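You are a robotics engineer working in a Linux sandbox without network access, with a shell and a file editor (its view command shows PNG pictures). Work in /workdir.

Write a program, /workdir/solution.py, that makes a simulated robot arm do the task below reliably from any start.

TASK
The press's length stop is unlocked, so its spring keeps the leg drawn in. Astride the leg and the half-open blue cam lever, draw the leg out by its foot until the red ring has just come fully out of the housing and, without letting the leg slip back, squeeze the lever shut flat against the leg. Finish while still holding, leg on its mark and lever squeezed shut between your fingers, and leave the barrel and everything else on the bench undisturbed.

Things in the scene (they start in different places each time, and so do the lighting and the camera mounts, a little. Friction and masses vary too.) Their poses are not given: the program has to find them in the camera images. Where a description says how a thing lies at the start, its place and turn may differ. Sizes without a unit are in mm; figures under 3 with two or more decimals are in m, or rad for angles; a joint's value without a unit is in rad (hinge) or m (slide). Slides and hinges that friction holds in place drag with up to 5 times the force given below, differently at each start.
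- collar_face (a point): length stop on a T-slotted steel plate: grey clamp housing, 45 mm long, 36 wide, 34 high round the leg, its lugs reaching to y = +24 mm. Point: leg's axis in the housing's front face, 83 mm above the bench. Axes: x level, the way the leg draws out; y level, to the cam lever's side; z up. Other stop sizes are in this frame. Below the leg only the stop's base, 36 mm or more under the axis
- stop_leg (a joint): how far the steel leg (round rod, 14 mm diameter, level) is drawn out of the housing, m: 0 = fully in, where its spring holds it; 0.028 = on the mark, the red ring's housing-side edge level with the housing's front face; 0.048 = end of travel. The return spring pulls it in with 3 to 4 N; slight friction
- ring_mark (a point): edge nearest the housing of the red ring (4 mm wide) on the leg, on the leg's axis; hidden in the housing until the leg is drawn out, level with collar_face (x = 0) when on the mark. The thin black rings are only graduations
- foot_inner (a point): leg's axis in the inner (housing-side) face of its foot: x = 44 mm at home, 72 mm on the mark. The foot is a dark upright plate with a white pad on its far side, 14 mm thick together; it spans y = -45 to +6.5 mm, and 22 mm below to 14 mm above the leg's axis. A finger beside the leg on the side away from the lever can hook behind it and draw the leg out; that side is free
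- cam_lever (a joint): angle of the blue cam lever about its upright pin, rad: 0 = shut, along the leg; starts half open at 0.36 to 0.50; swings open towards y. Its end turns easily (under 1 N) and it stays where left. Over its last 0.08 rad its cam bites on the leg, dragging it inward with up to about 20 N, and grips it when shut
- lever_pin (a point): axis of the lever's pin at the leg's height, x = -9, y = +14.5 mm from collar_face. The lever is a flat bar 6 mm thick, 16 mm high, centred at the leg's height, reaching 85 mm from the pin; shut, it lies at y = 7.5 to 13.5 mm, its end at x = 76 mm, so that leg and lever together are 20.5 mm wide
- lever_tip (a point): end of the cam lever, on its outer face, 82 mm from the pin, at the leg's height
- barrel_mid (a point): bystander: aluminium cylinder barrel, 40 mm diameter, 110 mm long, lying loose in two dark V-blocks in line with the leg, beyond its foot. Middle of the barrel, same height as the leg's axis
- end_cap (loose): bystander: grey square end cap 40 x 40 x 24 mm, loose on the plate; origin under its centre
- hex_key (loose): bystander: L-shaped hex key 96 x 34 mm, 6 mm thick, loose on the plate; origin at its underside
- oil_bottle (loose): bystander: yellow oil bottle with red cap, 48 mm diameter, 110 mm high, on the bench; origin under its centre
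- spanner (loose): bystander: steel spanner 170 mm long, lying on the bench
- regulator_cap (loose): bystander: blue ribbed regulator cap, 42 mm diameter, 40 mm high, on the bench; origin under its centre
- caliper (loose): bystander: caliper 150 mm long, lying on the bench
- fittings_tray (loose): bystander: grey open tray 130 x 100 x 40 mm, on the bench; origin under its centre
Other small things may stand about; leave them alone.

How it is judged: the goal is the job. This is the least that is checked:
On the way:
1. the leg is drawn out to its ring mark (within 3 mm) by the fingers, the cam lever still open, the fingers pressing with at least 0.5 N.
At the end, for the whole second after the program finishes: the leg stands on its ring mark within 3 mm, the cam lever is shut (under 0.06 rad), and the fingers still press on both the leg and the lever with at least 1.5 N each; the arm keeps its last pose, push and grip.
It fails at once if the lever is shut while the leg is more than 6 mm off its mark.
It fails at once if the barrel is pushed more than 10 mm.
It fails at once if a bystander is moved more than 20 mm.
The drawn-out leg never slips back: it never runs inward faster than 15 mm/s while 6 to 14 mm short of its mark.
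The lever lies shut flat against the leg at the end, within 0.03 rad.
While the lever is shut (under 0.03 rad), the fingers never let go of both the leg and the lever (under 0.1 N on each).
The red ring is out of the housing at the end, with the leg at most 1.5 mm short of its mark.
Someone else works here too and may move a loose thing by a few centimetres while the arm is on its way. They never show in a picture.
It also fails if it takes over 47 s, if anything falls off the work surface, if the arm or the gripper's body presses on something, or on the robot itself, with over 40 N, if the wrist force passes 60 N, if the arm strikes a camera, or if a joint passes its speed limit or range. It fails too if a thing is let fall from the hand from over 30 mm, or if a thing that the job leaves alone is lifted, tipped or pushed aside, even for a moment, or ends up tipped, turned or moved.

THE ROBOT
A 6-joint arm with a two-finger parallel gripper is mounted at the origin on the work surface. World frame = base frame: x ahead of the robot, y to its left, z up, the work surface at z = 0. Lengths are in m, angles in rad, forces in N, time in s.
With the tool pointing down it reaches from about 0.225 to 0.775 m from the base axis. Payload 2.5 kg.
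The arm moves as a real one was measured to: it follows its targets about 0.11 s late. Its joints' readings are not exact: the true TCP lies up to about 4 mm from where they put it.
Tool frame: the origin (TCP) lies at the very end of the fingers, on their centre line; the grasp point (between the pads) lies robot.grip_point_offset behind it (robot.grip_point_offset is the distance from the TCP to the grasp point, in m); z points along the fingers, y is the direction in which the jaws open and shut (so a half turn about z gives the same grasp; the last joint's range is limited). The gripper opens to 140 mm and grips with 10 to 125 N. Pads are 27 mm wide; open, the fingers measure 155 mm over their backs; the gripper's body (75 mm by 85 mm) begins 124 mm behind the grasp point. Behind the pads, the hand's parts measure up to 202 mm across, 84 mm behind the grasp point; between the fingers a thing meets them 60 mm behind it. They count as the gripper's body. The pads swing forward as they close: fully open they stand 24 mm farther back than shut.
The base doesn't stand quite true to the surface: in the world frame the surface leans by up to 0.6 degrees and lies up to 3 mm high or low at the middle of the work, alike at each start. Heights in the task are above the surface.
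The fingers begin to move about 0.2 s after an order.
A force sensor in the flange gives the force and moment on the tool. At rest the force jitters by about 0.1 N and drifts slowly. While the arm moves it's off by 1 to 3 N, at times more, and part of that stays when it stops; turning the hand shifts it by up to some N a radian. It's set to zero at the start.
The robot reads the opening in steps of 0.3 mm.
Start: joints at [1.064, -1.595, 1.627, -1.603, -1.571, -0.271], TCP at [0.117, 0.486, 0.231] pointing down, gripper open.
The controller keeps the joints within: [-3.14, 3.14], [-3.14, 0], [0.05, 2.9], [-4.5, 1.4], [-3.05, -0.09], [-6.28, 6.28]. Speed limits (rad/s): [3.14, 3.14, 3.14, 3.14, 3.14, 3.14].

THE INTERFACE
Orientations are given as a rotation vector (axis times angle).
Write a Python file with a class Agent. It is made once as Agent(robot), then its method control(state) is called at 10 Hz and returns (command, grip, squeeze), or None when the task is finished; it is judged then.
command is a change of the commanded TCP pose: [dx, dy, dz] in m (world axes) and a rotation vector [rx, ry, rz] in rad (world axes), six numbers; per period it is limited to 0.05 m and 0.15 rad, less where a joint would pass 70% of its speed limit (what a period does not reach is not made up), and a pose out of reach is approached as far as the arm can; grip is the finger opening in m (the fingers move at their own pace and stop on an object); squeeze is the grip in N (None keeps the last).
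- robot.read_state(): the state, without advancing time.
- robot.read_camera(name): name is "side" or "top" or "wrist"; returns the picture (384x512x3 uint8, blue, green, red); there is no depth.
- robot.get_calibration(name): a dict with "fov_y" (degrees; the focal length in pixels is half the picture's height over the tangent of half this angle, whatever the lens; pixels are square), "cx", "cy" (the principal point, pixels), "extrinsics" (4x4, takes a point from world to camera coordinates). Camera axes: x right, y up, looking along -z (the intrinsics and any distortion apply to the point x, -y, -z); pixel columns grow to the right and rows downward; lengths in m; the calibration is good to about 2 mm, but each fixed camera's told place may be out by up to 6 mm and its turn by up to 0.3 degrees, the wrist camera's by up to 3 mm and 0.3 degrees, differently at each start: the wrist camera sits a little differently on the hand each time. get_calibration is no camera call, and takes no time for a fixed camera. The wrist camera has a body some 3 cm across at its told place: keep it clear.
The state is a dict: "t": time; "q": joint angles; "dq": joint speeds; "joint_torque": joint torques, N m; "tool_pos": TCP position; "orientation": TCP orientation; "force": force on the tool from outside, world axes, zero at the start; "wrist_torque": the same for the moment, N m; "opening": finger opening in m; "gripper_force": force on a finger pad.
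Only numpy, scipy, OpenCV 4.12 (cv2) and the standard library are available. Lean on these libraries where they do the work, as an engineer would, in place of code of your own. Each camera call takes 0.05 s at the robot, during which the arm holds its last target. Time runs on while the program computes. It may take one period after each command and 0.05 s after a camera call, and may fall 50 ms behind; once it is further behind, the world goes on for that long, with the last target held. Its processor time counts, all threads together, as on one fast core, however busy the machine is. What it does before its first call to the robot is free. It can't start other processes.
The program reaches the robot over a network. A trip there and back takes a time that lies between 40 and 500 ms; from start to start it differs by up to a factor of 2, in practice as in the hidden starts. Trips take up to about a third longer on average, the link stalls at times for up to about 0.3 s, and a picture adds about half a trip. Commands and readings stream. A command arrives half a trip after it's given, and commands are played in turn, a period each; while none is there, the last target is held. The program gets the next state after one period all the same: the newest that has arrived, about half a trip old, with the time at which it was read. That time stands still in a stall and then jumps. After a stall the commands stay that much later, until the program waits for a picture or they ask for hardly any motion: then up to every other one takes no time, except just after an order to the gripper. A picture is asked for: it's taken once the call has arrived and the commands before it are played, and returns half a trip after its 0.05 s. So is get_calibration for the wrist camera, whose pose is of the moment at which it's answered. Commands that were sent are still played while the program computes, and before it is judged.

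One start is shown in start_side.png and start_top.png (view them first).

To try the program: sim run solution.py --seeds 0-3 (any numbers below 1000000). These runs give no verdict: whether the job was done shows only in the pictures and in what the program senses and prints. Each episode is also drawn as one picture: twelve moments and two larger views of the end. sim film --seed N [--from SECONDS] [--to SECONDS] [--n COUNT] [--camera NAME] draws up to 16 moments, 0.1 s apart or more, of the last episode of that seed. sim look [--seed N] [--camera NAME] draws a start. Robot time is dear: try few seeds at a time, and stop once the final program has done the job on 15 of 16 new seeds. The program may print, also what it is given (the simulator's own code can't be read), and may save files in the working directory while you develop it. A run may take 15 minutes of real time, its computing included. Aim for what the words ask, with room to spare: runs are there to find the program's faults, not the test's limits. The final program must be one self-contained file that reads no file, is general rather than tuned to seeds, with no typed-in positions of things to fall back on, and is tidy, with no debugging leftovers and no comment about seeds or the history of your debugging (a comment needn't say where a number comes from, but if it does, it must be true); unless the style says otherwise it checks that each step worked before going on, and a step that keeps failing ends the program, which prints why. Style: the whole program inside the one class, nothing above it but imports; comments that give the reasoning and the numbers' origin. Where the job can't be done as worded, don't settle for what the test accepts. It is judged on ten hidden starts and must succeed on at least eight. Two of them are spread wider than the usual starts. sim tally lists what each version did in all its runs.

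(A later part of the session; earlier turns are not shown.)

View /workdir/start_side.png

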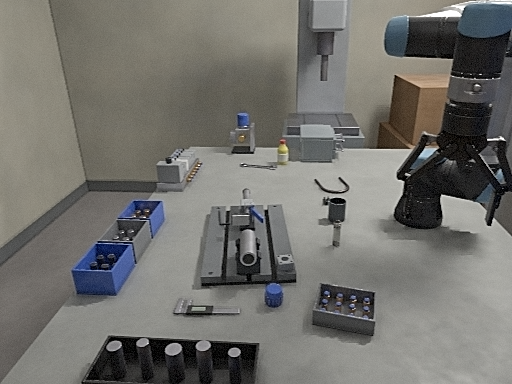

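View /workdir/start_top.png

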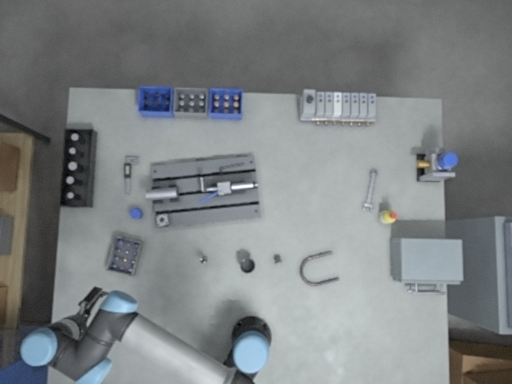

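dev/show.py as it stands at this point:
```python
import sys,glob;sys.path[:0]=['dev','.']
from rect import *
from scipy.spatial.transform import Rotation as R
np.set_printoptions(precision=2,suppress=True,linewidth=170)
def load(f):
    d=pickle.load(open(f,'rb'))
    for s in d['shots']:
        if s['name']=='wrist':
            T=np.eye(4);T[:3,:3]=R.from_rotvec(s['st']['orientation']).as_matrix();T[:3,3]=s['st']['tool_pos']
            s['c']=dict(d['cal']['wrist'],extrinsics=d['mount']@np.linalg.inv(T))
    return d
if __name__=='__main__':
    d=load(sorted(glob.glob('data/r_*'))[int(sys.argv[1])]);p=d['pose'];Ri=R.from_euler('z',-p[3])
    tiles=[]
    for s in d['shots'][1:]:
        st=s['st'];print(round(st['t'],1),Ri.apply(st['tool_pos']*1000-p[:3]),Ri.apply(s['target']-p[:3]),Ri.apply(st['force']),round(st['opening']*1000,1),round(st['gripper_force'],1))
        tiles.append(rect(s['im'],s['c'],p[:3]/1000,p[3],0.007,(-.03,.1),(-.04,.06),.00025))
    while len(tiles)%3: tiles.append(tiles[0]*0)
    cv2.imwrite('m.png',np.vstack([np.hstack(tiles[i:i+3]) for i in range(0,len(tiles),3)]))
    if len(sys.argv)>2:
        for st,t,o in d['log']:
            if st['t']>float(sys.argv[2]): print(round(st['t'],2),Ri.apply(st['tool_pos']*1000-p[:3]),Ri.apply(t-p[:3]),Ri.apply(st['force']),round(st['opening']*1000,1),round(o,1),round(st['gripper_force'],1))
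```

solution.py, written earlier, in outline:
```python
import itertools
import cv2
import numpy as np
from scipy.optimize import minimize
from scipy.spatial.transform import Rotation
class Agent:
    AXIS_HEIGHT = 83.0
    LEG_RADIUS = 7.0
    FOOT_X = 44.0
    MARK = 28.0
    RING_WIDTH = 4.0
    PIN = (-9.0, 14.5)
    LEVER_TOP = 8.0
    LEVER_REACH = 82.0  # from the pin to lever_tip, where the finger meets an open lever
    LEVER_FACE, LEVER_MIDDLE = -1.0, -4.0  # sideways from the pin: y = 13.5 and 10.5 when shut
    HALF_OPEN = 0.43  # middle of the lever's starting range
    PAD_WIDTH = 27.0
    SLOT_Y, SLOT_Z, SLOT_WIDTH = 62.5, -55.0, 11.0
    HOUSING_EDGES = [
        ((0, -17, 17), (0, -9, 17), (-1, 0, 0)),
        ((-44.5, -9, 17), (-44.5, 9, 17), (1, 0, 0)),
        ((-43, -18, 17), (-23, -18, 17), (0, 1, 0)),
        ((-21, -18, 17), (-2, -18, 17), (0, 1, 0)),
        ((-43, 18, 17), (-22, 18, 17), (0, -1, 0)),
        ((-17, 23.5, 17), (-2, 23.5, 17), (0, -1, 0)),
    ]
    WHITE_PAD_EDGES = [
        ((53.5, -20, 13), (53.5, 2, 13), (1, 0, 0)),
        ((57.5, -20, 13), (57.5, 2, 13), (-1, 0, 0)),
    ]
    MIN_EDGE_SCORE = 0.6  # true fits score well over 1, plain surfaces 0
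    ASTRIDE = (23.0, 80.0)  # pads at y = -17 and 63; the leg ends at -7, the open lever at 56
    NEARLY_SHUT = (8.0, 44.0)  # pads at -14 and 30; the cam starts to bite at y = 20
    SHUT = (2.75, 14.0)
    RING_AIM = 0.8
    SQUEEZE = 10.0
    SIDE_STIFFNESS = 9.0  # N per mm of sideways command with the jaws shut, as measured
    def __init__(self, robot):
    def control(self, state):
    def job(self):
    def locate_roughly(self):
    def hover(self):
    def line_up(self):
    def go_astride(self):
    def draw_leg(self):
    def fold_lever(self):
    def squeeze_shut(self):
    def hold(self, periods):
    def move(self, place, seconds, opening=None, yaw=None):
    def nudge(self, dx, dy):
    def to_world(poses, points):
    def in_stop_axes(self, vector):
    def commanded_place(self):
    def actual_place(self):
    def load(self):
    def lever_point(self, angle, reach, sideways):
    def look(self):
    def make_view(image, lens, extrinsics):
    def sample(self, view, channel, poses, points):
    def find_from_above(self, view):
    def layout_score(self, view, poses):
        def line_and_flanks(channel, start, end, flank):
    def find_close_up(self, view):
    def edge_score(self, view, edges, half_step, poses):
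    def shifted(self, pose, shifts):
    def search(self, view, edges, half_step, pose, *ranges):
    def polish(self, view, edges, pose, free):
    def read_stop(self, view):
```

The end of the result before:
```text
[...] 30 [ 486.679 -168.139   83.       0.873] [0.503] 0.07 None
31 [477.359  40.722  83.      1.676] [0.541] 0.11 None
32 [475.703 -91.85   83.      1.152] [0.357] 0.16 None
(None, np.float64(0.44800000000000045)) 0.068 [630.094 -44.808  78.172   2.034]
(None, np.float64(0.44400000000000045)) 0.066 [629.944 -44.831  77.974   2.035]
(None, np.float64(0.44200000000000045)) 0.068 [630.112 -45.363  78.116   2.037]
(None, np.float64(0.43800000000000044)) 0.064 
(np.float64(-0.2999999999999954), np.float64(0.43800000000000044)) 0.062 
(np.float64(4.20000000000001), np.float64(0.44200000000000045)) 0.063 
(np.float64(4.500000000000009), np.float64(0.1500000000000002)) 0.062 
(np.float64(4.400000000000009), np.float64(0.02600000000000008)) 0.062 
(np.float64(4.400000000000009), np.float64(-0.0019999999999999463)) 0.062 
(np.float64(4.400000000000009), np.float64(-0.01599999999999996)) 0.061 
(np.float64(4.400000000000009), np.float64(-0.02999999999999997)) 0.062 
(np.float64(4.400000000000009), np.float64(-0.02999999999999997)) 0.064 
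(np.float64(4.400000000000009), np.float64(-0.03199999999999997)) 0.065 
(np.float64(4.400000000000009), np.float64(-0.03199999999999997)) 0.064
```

```bash
cd /workdir; cat solution.py dev/tail.py > dev/logged.py; sim run dev/logged.py --seeds 4-6; for i in -3 -2 -1; do python3 dev/show.py $i; python3 dev/meas.py $i; done;  python3 dev/show.py -1 16
```

View /workdir/m.png

```text
seed 4: ran (25.22 s, 0.07 s of it while the program computed)
  peaks (forces smoothed over 0.04 s; joint_speed as a share of its limit): {'wrist_N': 11.76, 'joint_speed': 0.23}
  printed:
    Done: ring 0.7 mm clear of the housing, lever at -0.020 rad, grip 11.9 N, sideways load -1.6 N.
    /workdir/data/r_17992147107.pkl
seed 5: ran (26.03 s, 0.31 s of it while the program computed)
  peaks (forces smoothed over 0.04 s; joint_speed as a share of its limit): {'wrist_N': 9.02, 'joint_speed': 0.27}
  printed:
    Done: ring 0.6 mm clear of the housing, lever at -0.016 rad, grip 11.4 N, sideways load -1.1 N.
    /workdir/data/r_17992147119.pkl
seed 6: ran (25.37 s, 0.07 s of it while the program computed)
  peaks (forces smoothed over 0.04 s; joint_speed as a share of its limit): {'wrist_N': 11.03, 'joint_speed': 0.26}
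  printed:
    Done: ring 0.9 mm clear of the housing, lever at -0.014 rad, grip 11.2 N, sideways load -1.8 N.
    /workdir/data/r_17992147120.pkl
seed 4 drawn, picture: /workdir/pics/film_6_4.png
seed 5 drawn, picture: /workdir/pics/film_6_5.png
seed 6 drawn, picture: /workdir/pics/film_6_6.png
3 run
5.5 [21.42 24.31 50.04] [21.43 24.31 50.05] [ 4.24 -4.6   0.31] 140.0 0.0
7.3 [22.12 22.92 34.76] [22.11 22.93 34.76] [ 3.54 -5.22  0.26] 80.0 0.0
10.8 [ 22.   23.  -18.8] [ 22.   23.  -18.8] [ 3.8  -3.77  0.84] 80.0 0.0
13.8 [ 56.45  22.78 -18.69] [ 57.   23.  -18.8] [-0.19 -4.68  1.33] 80.0 2.1
15.1 [ 59.44  22.75 -18.68] [ 60.   23.  -18.8] [-0.22 -5.33  1.5 ] 80.0 2.2
17.9 [ 59.57   7.53 -18.54] [ 60.    8.  -18.8] [ 0.96 -6.43  1.68] 44.1 2.3
22.2 [ 59.47   3.3  -18.44] [ 60.     4.44 -18.8 ] [  0.65 -14.12  -4.34] 20.3 10.2
23.5 [ 59.47   2.82 -18.49] [ 60.     3.29 -18.8 ] [-0.05 -5.35  2.93] 19.7 11.9
23.8 [ 59.47   2.82 -18.49] [ 60.     3.29 -18.8 ] [-0.06 -5.09  2.85] 19.7 11.9
5.6 [23.84 20.38 49.01] [23.84 20.38 49.01] [-3.28 -2.91  0.72] 140.0 0.0
7.3 [22.   23.01 35.23] [22.   23.01 35.23] [-3.87 -3.25  0.35] 80.0 0.0
10.8 [ 22.   23.  -18.8] [ 22.   23.  -18.8] [-3.51 -3.45 -0.  ] 80.0 0.0
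13.7 [ 56.57  22.92 -18.75] [ 57.   23.  -18.8] [-8.59 -1.54  2.37] 80.0 2.1
15.0 [ 59.57  22.92 -18.75] [ 60.   23.  -18.8] [-8.28 -0.97  2.48] 80.0 2.2
16.1 [ 60.86  22.92 -18.74] [ 61.3  23.  -18.8] [-8.54 -1.03  2.74] 80.0 2.2
18.9 [ 61.06   7.62 -18.6 ] [ 61.3   8.  -18.8] [-6.18 -3.8   1.43] 44.1 2.5
23.1 [ 60.86   3.2  -18.53] [ 61.3   4.2 -18.8] [ -6.66 -11.28  -2.36] 20.3 10.0
24.4 [ 60.87   2.85 -18.56] [ 61.3    3.33 -18.8 ] [-8.2  -4.55  2.43] 20.0 11.4
24.7 [ 60.87   2.85 -18.56] [ 61.3    3.33 -18.8 ] [-8.37 -4.63  2.54] 20.0 11.4
4.8 [18.28 21.46 46.62] [18.28 21.45 46.61] [-5.71  3.36  0.56] 140.0 0.0
6.5 [21.71 22.95 36.07] [21.7  22.94 36.07] [-4.96  2.7   0.04] 80.0 0.0
10.0 [ 22.   23.  -18.8] [ 22.   23.  -18.8] [-6.13  3.01  0.31] 80.0 0.0
12.9 [ 56.33  22.88 -18.59] [ 57.   23.  -18.8] [-10.01   2.62   0.46] 80.0 2.1
14.0 [ 58.22  22.87 -18.58] [ 58.9  23.  -18.8] [-10.56   2.27  -0.12] 80.0 2.2
15.2 [ 58.92  22.87 -18.58] [ 59.6  23.  -18.8] [-10.32   2.51   0.55] 80.0 2.2
18.0 [ 59.06   7.59 -18.36] [ 59.6   8.  -18.8] [-7.26  1.1   2.28] 44.1 2.8
22.4 [ 59.03   2.92 -18.29] [ 59.6    4.02 -18.8 ] [-9.2  -6.23 -2.16] 20.3 10.1
23.7 [ 59.     2.51 -18.32] [ 59.6    2.99 -18.8 ] [-8.48  1.19  2.43] 20.0 11.2
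24.0 [ 59.     2.51 -18.32] [ 59.6    2.99 -18.8 ] [-8.23  1.25  2.18] 20.0 11.2
4.8 [18.28 21.46 46.62] [18.28 21.45 46.61] [-5.71  3.36  0.56] 140.0 0.0
6.5 [21.71 22.95 36.07] [21.7  22.94 36.07] [-4.96  2.7   0.04] 80.0 0.0
10.0 [ 22.   23.  -18.8] [ 22.   23.  -18.8] [-6.13  3.01  0.31] 80.0 0.0
12.9 [ 56.33  22.88 -18.59] [ 57.   23.  -18.8] [-10.01   2.62   0.46] 80.0 2.1
14.0 [ 58.22  22.87 -18.58] [ 58.9  23.  -18.8] [-10.56   2.27  -0.12] 80.0 2.2
15.2 [ 58.92  22.87 -18.58] [ 59.6  23.  -18.8] [-10.32   2.51   0.55] 80.0 2.2
18.0 [ 59.06   7.59 -18.36] [ 59.6   8.  -18.8] [-7.26  1.1   2.28] 44.1 2.8
22.4 [ 59.03   2.92 -18.29] [ 59.6    4.02 -18.8 ] [-9.2  -6.23 -2.16] 20.3 10.1
23.7 [ 59.     2.51 -18.32] [ 59.6    2.99 -18.8 ] [-8.48  1.19  2.43] 20.0 11.2
24.0 [ 59.     2.51 -18.32] [ 59.6    2.99 -18.8 ] [-8.23  1.25  2.18] 20.0 11.2
16.06 [ 58.89  19.94 -18.34] [ 59.6   16.62 -18.8 ] [-9.21  2.8   2.42] 74.6 64.7 1.9
16.15 [ 58.89  19.1  -18.34] [ 59.6  15.5 -18.8] [-8.86  1.49  2.9 ] 72.5 62.0 1.9
16.24 [ 58.89  18.24 -18.36] [ 59.6   14.38 -18.8 ] [-9.35  1.04  2.7 ] 70.5 59.3 2.1
16.36 [ 58.88  16.93 -18.3 ] [ 59.6   13.28 -18.8 ] [-8.94  1.82  2.78] 67.5 56.7 2.0
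16.45 [ 58.88  16.09 -18.37] [ 59.6   12.23 -18.8 ] [-9.61  0.1   2.71] 65.4 54.1 2.2
16.55 [ 58.88  14.96 -18.36] [ 59.6   11.24 -18.8 ] [-9.44 -0.49  2.25] 62.7 51.8 2.2
16.65 [ 58.88  13.84 -18.35] [ 59.6   10.34 -18.8 ] [-10.09  -0.68   1.74] 60.0 49.6 2.2
16.76 [ 59.01  12.7  -18.36] [ 59.6    9.56 -18.8 ] [-8.25  1.47  2.96] 57.0 47.7 3.1
16.85 [ 59.04  11.84 -18.38] [ 59.6    8.91 -18.8 ] [-8.01  1.15  2.81] 54.6 46.2 3.1
16.95 [ 59.06  10.88 -18.41] [ 59.6    8.42 -18.8 ] [-7.93  1.55  2.57] 52.2 45.0 3.0
17.05 [ 59.07   9.99 -18.4 ] [ 59.6    8.11 -18.8 ] [-8.12  1.44  2.02] 50.2 44.3 3.0
17.05 [ 59.07   9.99 -18.4 ] [ 59.6   8.  -18.8] [-8.12  1.44  2.02] 50.2 44.0 3.0
17.26 [ 59.07   8.48 -18.38] [ 59.6   8.  -18.8] [-7.5   1.    2.07] 46.4 44.0 2.8
17.35 [ 59.07   8.16 -18.38] [ 59.6   8.  -18.8] [-7.49  0.86  1.34] 45.4 44.0 2.9
17.45 [ 59.06   7.94 -18.4 ] [ 59.6   8.  -18.8] [-7.49  2.87  2.98] 45.1 44.0 2.7
17.55 [ 59.07   7.7  -18.38] [ 59.6   8.  -18.8] [-7.59  1.25  2.03] 44.4 44.0 2.7
17.64 [ 59.06   7.6  -18.36] [ 59.6    7.83 -18.8 ] [-7.49  1.3   2.09] 44.1 43.7 2.8
18.12 [ 59.06   7.59 -18.36] [ 59.6    7.38 -18.8 ] [-7.42  1.04  2.06] 44.1 43.1 2.8
18.22 [ 59.07   7.59 -18.36] [ 59.6    6.74 -18.8 ] [-7.27  1.33  2.16] 44.1 42.1 2.8
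18.33 [ 59.06   7.56 -18.37] [ 59.6    6.01 -18.8 ] [-7.79  1.93  2.36] 44.1 41.0 2.8
18.43 [ 59.06   7.42 -18.37] [ 59.6    5.28 -18.8 ] [-7.12  2.38  3.3 ] 43.7 39.9 2.6
18.52 [ 59.06   7.11 -18.38] [ 59.6    4.64 -18.8 ] [-6.93  2.41  4.12] 43.4 38.9 2.6
18.63 [ 59.05   6.48 -18.42] [ 59.6    4.19 -18.8 ] [-7.52  4.3   3.56] 42.4 38.3 2.7
18.72 [ 59.05   6.09 -18.5 ] [ 59.6    4.02 -18.8 ] [-7.85  4.08  4.15] 41.7 38.0 2.6
18.82 [ 59.05   5.32 -18.52] [ 59.6    4.02 -18.8 ] [-7.39  3.46  4.  ] 40.3 37.9 2.5
18.92 [ 59.05   4.83 -18.54] [ 59.6    4.02 -18.8 ] [-7.93  5.42  4.01] 39.7 37.6 2.6
19.02 [ 59.04   4.3  -18.5 ] [ 59.6    4.02 -18.8 ] [-7.49  4.35  4.12] 38.6 37.0 2.4
19.12 [ 59.05   4.09 -18.48] [ 59.6    4.02 -18.8 ] [-7.75  4.86  4.13] 38.3 36.4 2.6
19.23 [ 59.05   3.99 -18.46] [ 59.6    4.02 -18.8 ] [-7.38  4.64  3.11] 38.0 35.5 2.6
19.32 [ 59.04   3.94 -18.45] [ 59.6    4.02 -18.8 ] [-7.76  3.27  3.12] 37.6 34.5 2.5
19.43 [ 59.04   3.77 -18.4 ] [ 59.6    4.02 -18.8 ] [-7.9   1.43  2.21] 37.3 33.4 2.6
19.52 [ 59.05   3.67 -18.39] [ 59.6    4.02 -18.8 ] [-7.71  0.6   1.54] 36.6 32.2 2.7
19.62 [ 59.04   3.6  -18.4 ] [ 59.6    4.02 -18.8 ] [-8.13  0.51  1.51] 35.9 30.9 2.7
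19.73 [ 59.04   3.61 -18.41] [ 59.6    4.02 -18.8 ] [-7.86  0.72  1.13] 34.9 29.6 2.6
19.82 [ 59.05   3.61 -18.4 ] [ 59.6    4.02 -18.8 ] [-8.3   0.73  1.33] 33.9 28.1 2.5
19.92 [ 59.04   3.63 -18.4 ] [ 59.6    4.02 -18.8 ] [-8.45  0.97  1.61] 32.9 26.7 2.4
20.03 [ 59.04   3.64 -18.41] [ 59.6    4.02 -18.8 ] [-8.58  0.55  1.92] 31.2 25.3 2.4
20.11 [ 59.04   3.64 -18.41] [ 59.6    4.02 -18.8 ] [-8.03  0.79  1.51] 30.8 23.9 2.4
20.15 [ 59.04   3.64 -18.41] [ 59.6    4.02 -18.8 ] [-7.91  0.78  1.77] 29.8 22.4 2.4
20.15 [ 59.04   3.64 -18.41] [ 59.6    4.02 -18.8 ] [-7.91  0.78  1.77] 29.8 21.1 2.4
20.42 [ 59.04   3.65 -18.42] [ 59.6    4.02 -18.8 ] [-8.03  0.63  1.36] 26.1 19.8 2.3
20.52 [ 59.04   3.64 -18.42] [ 59.6    4.02 -18.8 ] [-8.38  0.93  1.81] 25.4 18.6 2.4
20.63 [ 59.04   3.64 -18.42] [ 59.6    4.02 -18.8 ] [-8.33  1.1   1.88] 24.4 17.5 2.4
20.73 [ 59.04   3.64 -18.42] [ 59.6    4.02 -18.8 ] [-8.41  1.01  1.45] 23.4 16.5 2.3
20.81 [ 59.04   3.56 -18.41] [ 59.6    4.02 -18.8 ] [-8.46 -0.11  1.28] 22.7 15.6 2.9
20.91 [ 59.03   3.16 -18.35] [ 59.6    4.02 -18.8 ] [-8.97 -3.89 -1.28] 21.4 15.0 5.4
21.02 [ 59.03   2.92 -18.29] [ 59.6    4.02 -18.8 ] [-9.   -6.2  -2.32] 20.3 14.4 10.1
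21.12 [ 59.03   2.92 -18.29] [ 59.6    4.02 -18.8 ] [-9.28 -6.59 -2.13] 20.3 14.1 10.1
21.23 [ 59.03   2.92 -18.29] [ 59.6    4.02 -18.8 ] [-9.25 -6.58 -2.26] 20.3 14.0 10.1
21.32 [ 59.03   2.92 -18.29] [ 59.6    4.02 -18.8 ] [-9.06 -6.24 -2.13] 20.3 14.0 10.1
21.43 [ 59.03   2.92 -18.29] [ 59.6    4.02 -18.8 ] [-9.15 -6.59 -2.34] 20.3 14.0 10.1
21.53 [ 59.03   2.92 -18.29] [ 59.6    4.02 -18.8 ] [-9.3  -6.38 -2.05] 20.3 14.0 10.1
21.63 [ 59.03   2.92 -18.29] [ 59.6    4.02 -18.8 ] [-9.33 -6.43 -2.53] 20.3 14.0 10.1
21.71 [ 59.03   2.92 -18.29] [ 59.6    4.02 -18.8 ] [-9.29 -6.52 -2.25] 20.3 14.0 10.1
21.83 [ 59.03   2.92 -18.29] [ 59.6    4.02 -18.8 ] [-9.47 -6.72 -2.39] 20.3 14.0 10.1
21.93 [ 59.03   2.92 -18.29] [ 59.6    3.86 -18.8 ] [-9.06 -6.5  -1.93] 20.3 14.0 10.1
22.45 [ 59.03   2.92 -18.29] [ 59.6   3.5 -18.8] [-9.34 -6.2  -2.14] 20.3 14.0 10.1
22.54 [ 59.03   2.92 -18.29] [ 59.6    3.15 -18.8 ] [-9.13 -6.38 -2.13] 20.3 14.0 10.1
22.66 [ 59.03   2.87 -18.29] [ 59.6    2.99 -18.8 ] [-8.99 -5.47 -1.98] 20.3 14.0 10.2
22.73 [ 59.03   2.81 -18.3 ] [ 59.6    2.99 -18.8 ] [-9.   -4.35 -1.23] 20.3 14.0 10.3
22.86 [ 59.02   2.64 -18.31] [ 59.6    2.99 -18.8 ] [-8.42 -1.65  0.61] 20.0 14.0 10.8
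22.94 [ 59.01   2.56 -18.31] [ 59.6    2.99 -18.8 ] [-8.15 -0.05  1.8 ] 20.0 14.0 11.0
23.05 [ 59.01   2.51 -18.32] [ 59.6    2.99 -18.8 ] [-8.3   0.76  2.59] 20.0 14.0 11.2
23.13 [ 59.01   2.5  -18.32] [ 59.6    2.99 -18.8 ] [-8.27  0.74  2.39] 20.0 14.0 11.2
23.24 [ 59.     2.51 -18.33] [ 59.6    2.99 -18.8 ] [-8.6   0.9   2.27] 20.0 14.0 11.2
23.35 [ 59.     2.51 -18.32] [ 59.6    2.99 -18.8 ] [-8.37  0.87  2.2 ] 20.0 14.0 11.2
Traceback (most recent call last):
  File "/workdir/dev/meas.py", line 9, in <module>
    p,sc=A.polish(lambda p:A.edge_score(v,p,A.HOUSING_EDGES,.8),p0,[0,1])
         ~~~~~~~~^^^^^^^^^^^^^^^^^^^^^^^^^^^^^^^^^^^^^^^^^^^^^^^^^^^^^^^^
TypeError: Agent.polish() missing 1 required positional argument: 'free'
Traceback (most recent call last):
  File "/workdir/dev/meas.py", line 9, in <module>
    p,sc=A.polish(lambda p:A.edge_score(v,p,A.HOUSING_EDGES,.8),p0,[0,1])
         ~~~~~~~~^^^^^^^^^^^^^^^^^^^^^^^^^^^^^^^^^^^^^^^^^^^^^^^^^^^^^^^^
TypeError: Agent.polish() missing 1 required positional argument: 'free'
Traceback (most recent call last):
  File "/workdir/dev/meas.py", line 9, in <module>
    p,sc=A.polish(lambda p:A.edge_score(v,p,A.HOUSING_EDGES,.8),p0,[0,1])
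         ~~~~~~~~^^^^^^^^^^^^^^^^^^^^^^^^^^^^^^^^^^^^^^^^^^^^^^^^^^^^^^^^
TypeError: Agent.polish() missing 1 required positional argument: 'free'
```

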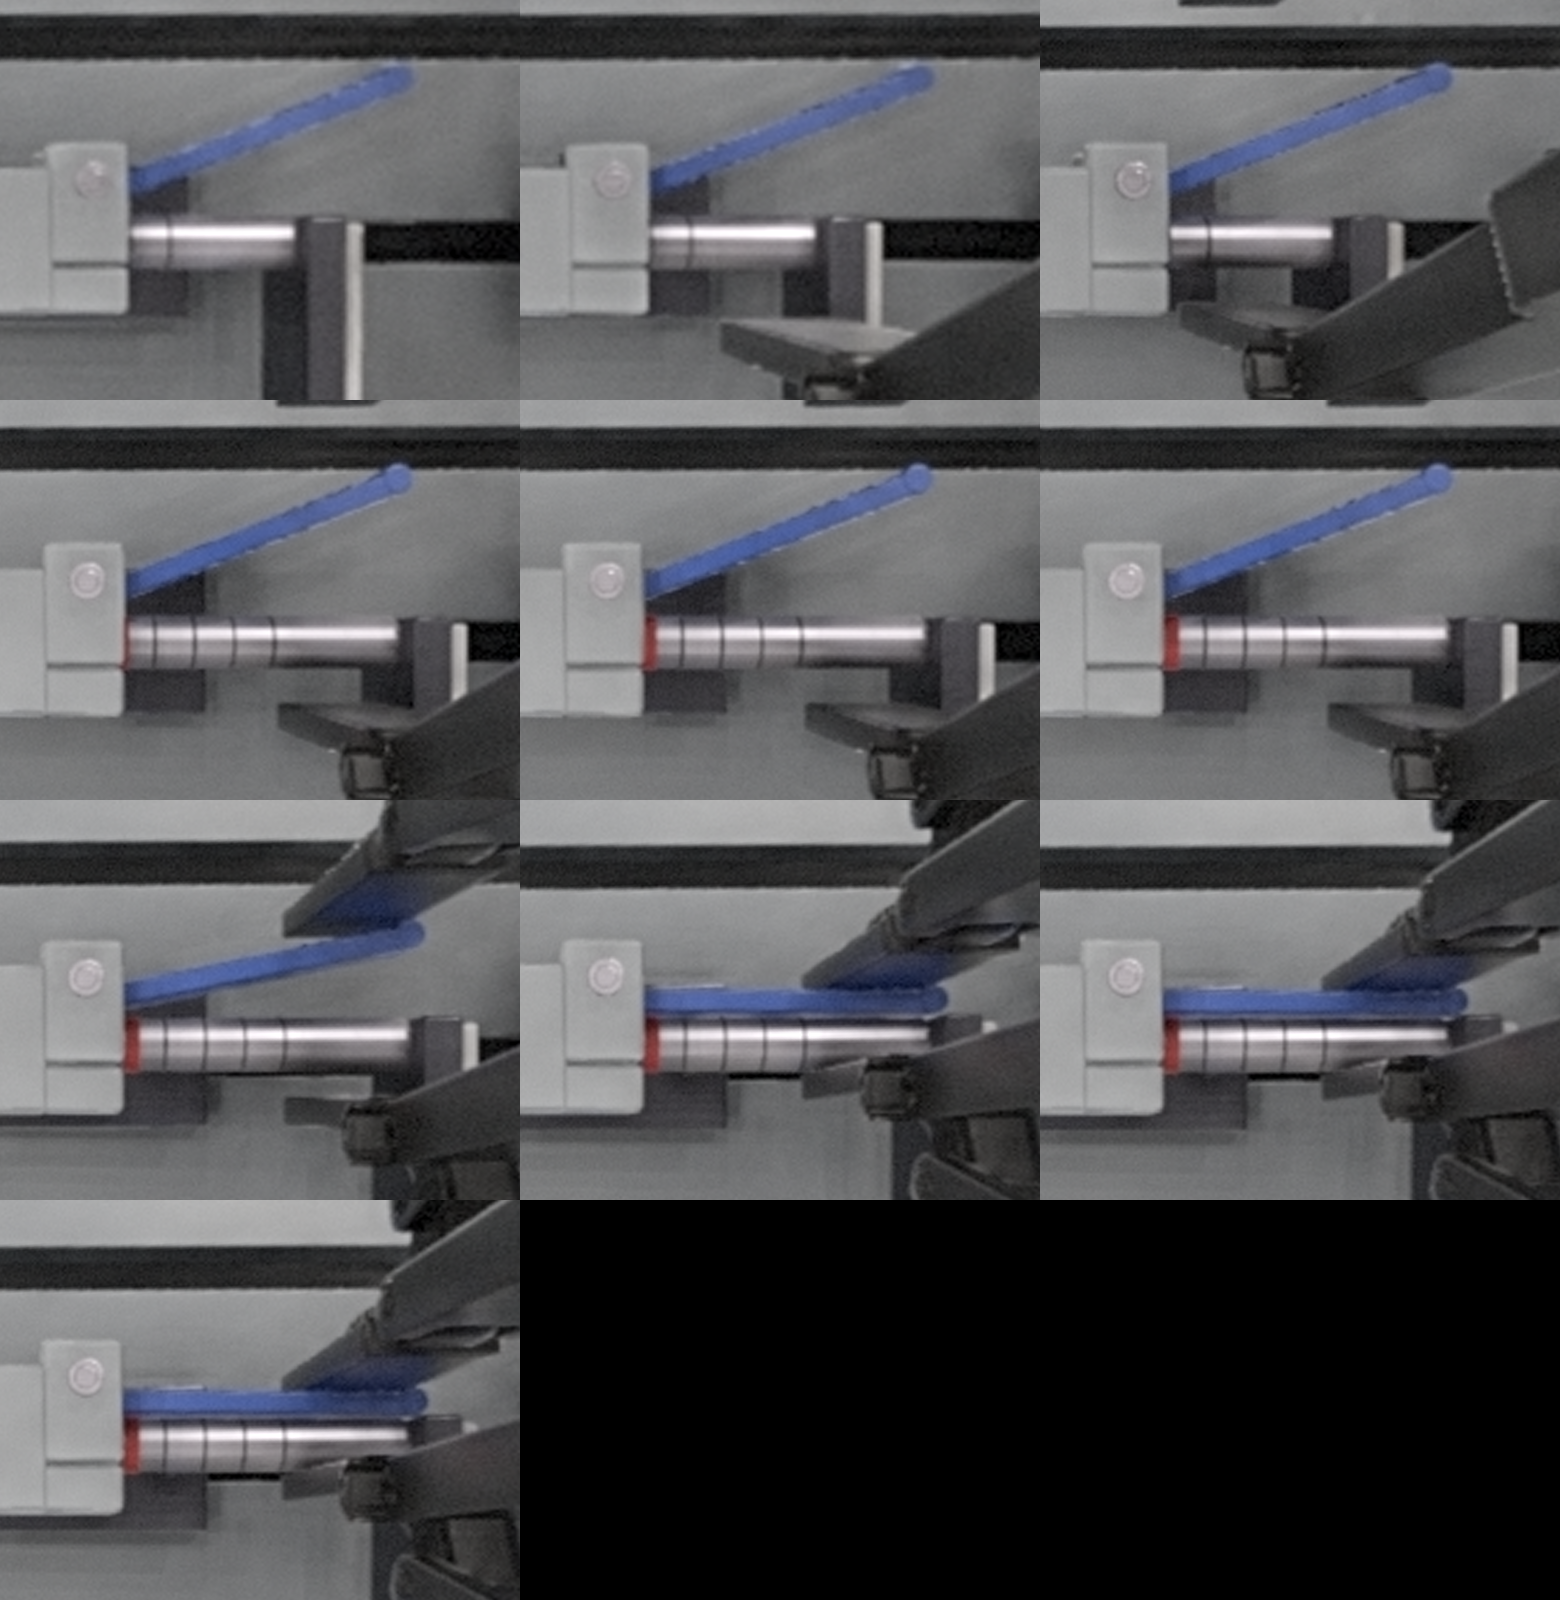

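```bash
cd /workdir; cat > dev/audit.py <<'E'
import sys;sys.path[:0]=['dev','.']
from show import *
from solution import Agent
from scipy.signal import find_peaks
A=Agent.__new__(Agent);tiles=[]
for f in sorted(glob.glob('data/r_*'))[int(sys.argv[1]):]:
    d=load(f);A.pose=p0=d['pose'];Ri=R.from_euler('z',-p0[3]);S=[s for s in d['shots'] if s['name']=='wrist']
    def grads(s):
        v=A.make_view(s['im'],s['c'],s['c']['extrinsics']);p=A.polish(v,A.HOUSING_EDGES,p0,[0,1]);xs=np.arange(-4,60,.05)
        def prof(ch): return np.mean([A.sample(v,ch,p,np.c_[xs,xs*0+y,xs*0+np.sqrt(49-y*y)])[0] for y in np.arange(-4,3.1,.5)],0)
        g=cv2.GaussianBlur(prof('grey')[None],(0,0),8)[0];g=g-cv2.GaussianBlur(g[None],(0,0),40)[0]
        r=prof('red');return xs[find_peaks(-g,height=3)[0]],v,p,r.max()-np.median(r)
    home=[s for s in S if abs(Ri.apply(s['target']-p0[:3])[2]+18.8)<1][0]
    g0,_,_,r0=grads(home);g1,v,p,r1=grads(S[-1]);a=g0[np.argmin(abs(g0-12.5))];b=g1[np.argmin(abs(g1-31.3))]+10
    sc=[]
    for s in S[:2]:
        w=A.make_view(s['im'],s['c'],s['c']['extrinsics']);q=A.find_close_up(w);sc+=[A.edge_score(w,e,.8,q)[0] for e in (A.HOUSING_EDGES,A.WHITE_PAD_EDGES)]
    L=d['log'];x=np.array([Ri.apply(l[0]['tool_pos']*1000-p0[:3])[0] for l in L]);t=np.array([l[0]['t'] for l in L]);k=(t>home['st']['t'])
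    back=(np.maximum.accumulate(x[k])-x[k]).max()
    F=Ri.apply(np.array([l[0]['force'] for l in L])[k]-home['st']['force'])
    print(f[-9:-4],'ext-28 by graduation %.2f'%(b-a-28),'read',np.round(np.array(A.read_stop(v),float),3).tolist(),'red %d/%d'%(r0,r1),'scores',np.array(sc),'z %.1f'%p0[2],'back %.2f'%back,'maxF',abs(F).max(0),'pics',len(S),'t %.1f'%t[-1])
    s=S[-1];tiles.append(rect(s['im'],s['c'],p[:3]/1000,p[3],0.008,(-.02,.085),(-.025,.03),.00027))
while len(tiles)%4: tiles.append(tiles[0]*0)
cv2.imwrite('m.png',np.vstack([np.hstack(tiles[i:i+4]) for i in range(0,len(tiles),4)]))
E
python3 dev/audit.py -3; sim tally
```

View /workdir/pics/film_6_5.png

```text
47107 ext-28 by graduation 0.10 read [0.8, -0.02] red 3/65 scores [1.7  1.66 1.66 1.26] z 78.0 back 0.12 maxF [ 4.95 10.91  5.36] pics 9 t 23.2
47119 ext-28 by graduation 0.10 read [0.6, -0.016] red 2/56 scores [1.86 2.01 1.84 2.02] z 79.0 back 0.23 maxF [5.2  8.56 4.23] pics 10 t 24.1
47120 ext-28 by graduation 0.25 read [0.9, -0.014] red 2/63 scores [1.56 1.71 1.54 1.81] z 81.4 back 0.07 maxF [4.5  9.73 3.84] pics 10 t 23.4
version 1, dev/probe0.py: 1 runs, on seeds 0; peak wrist force 0 N, highest fall 0 mm, largest shift of a thing to be left alone 0 mm
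version 2, dev/probe1.py: 1 runs, on seeds 0; peak wrist force 1 N, highest fall 0 mm, largest shift of a thing to be left alone 0 mm
version 3, dev/logged.py: 1 runs, on seeds 1; peak wrist force 23 N, highest fall 0 mm, largest shift of a thing to be left alone 0 mm
version 4, dev/logged.py: 3 runs, on seeds 4-6; peak wrist force 12 N, highest fall 0 mm, largest shift of a thing to be left alone 0 mm
The program as it stands hasn't run.
```

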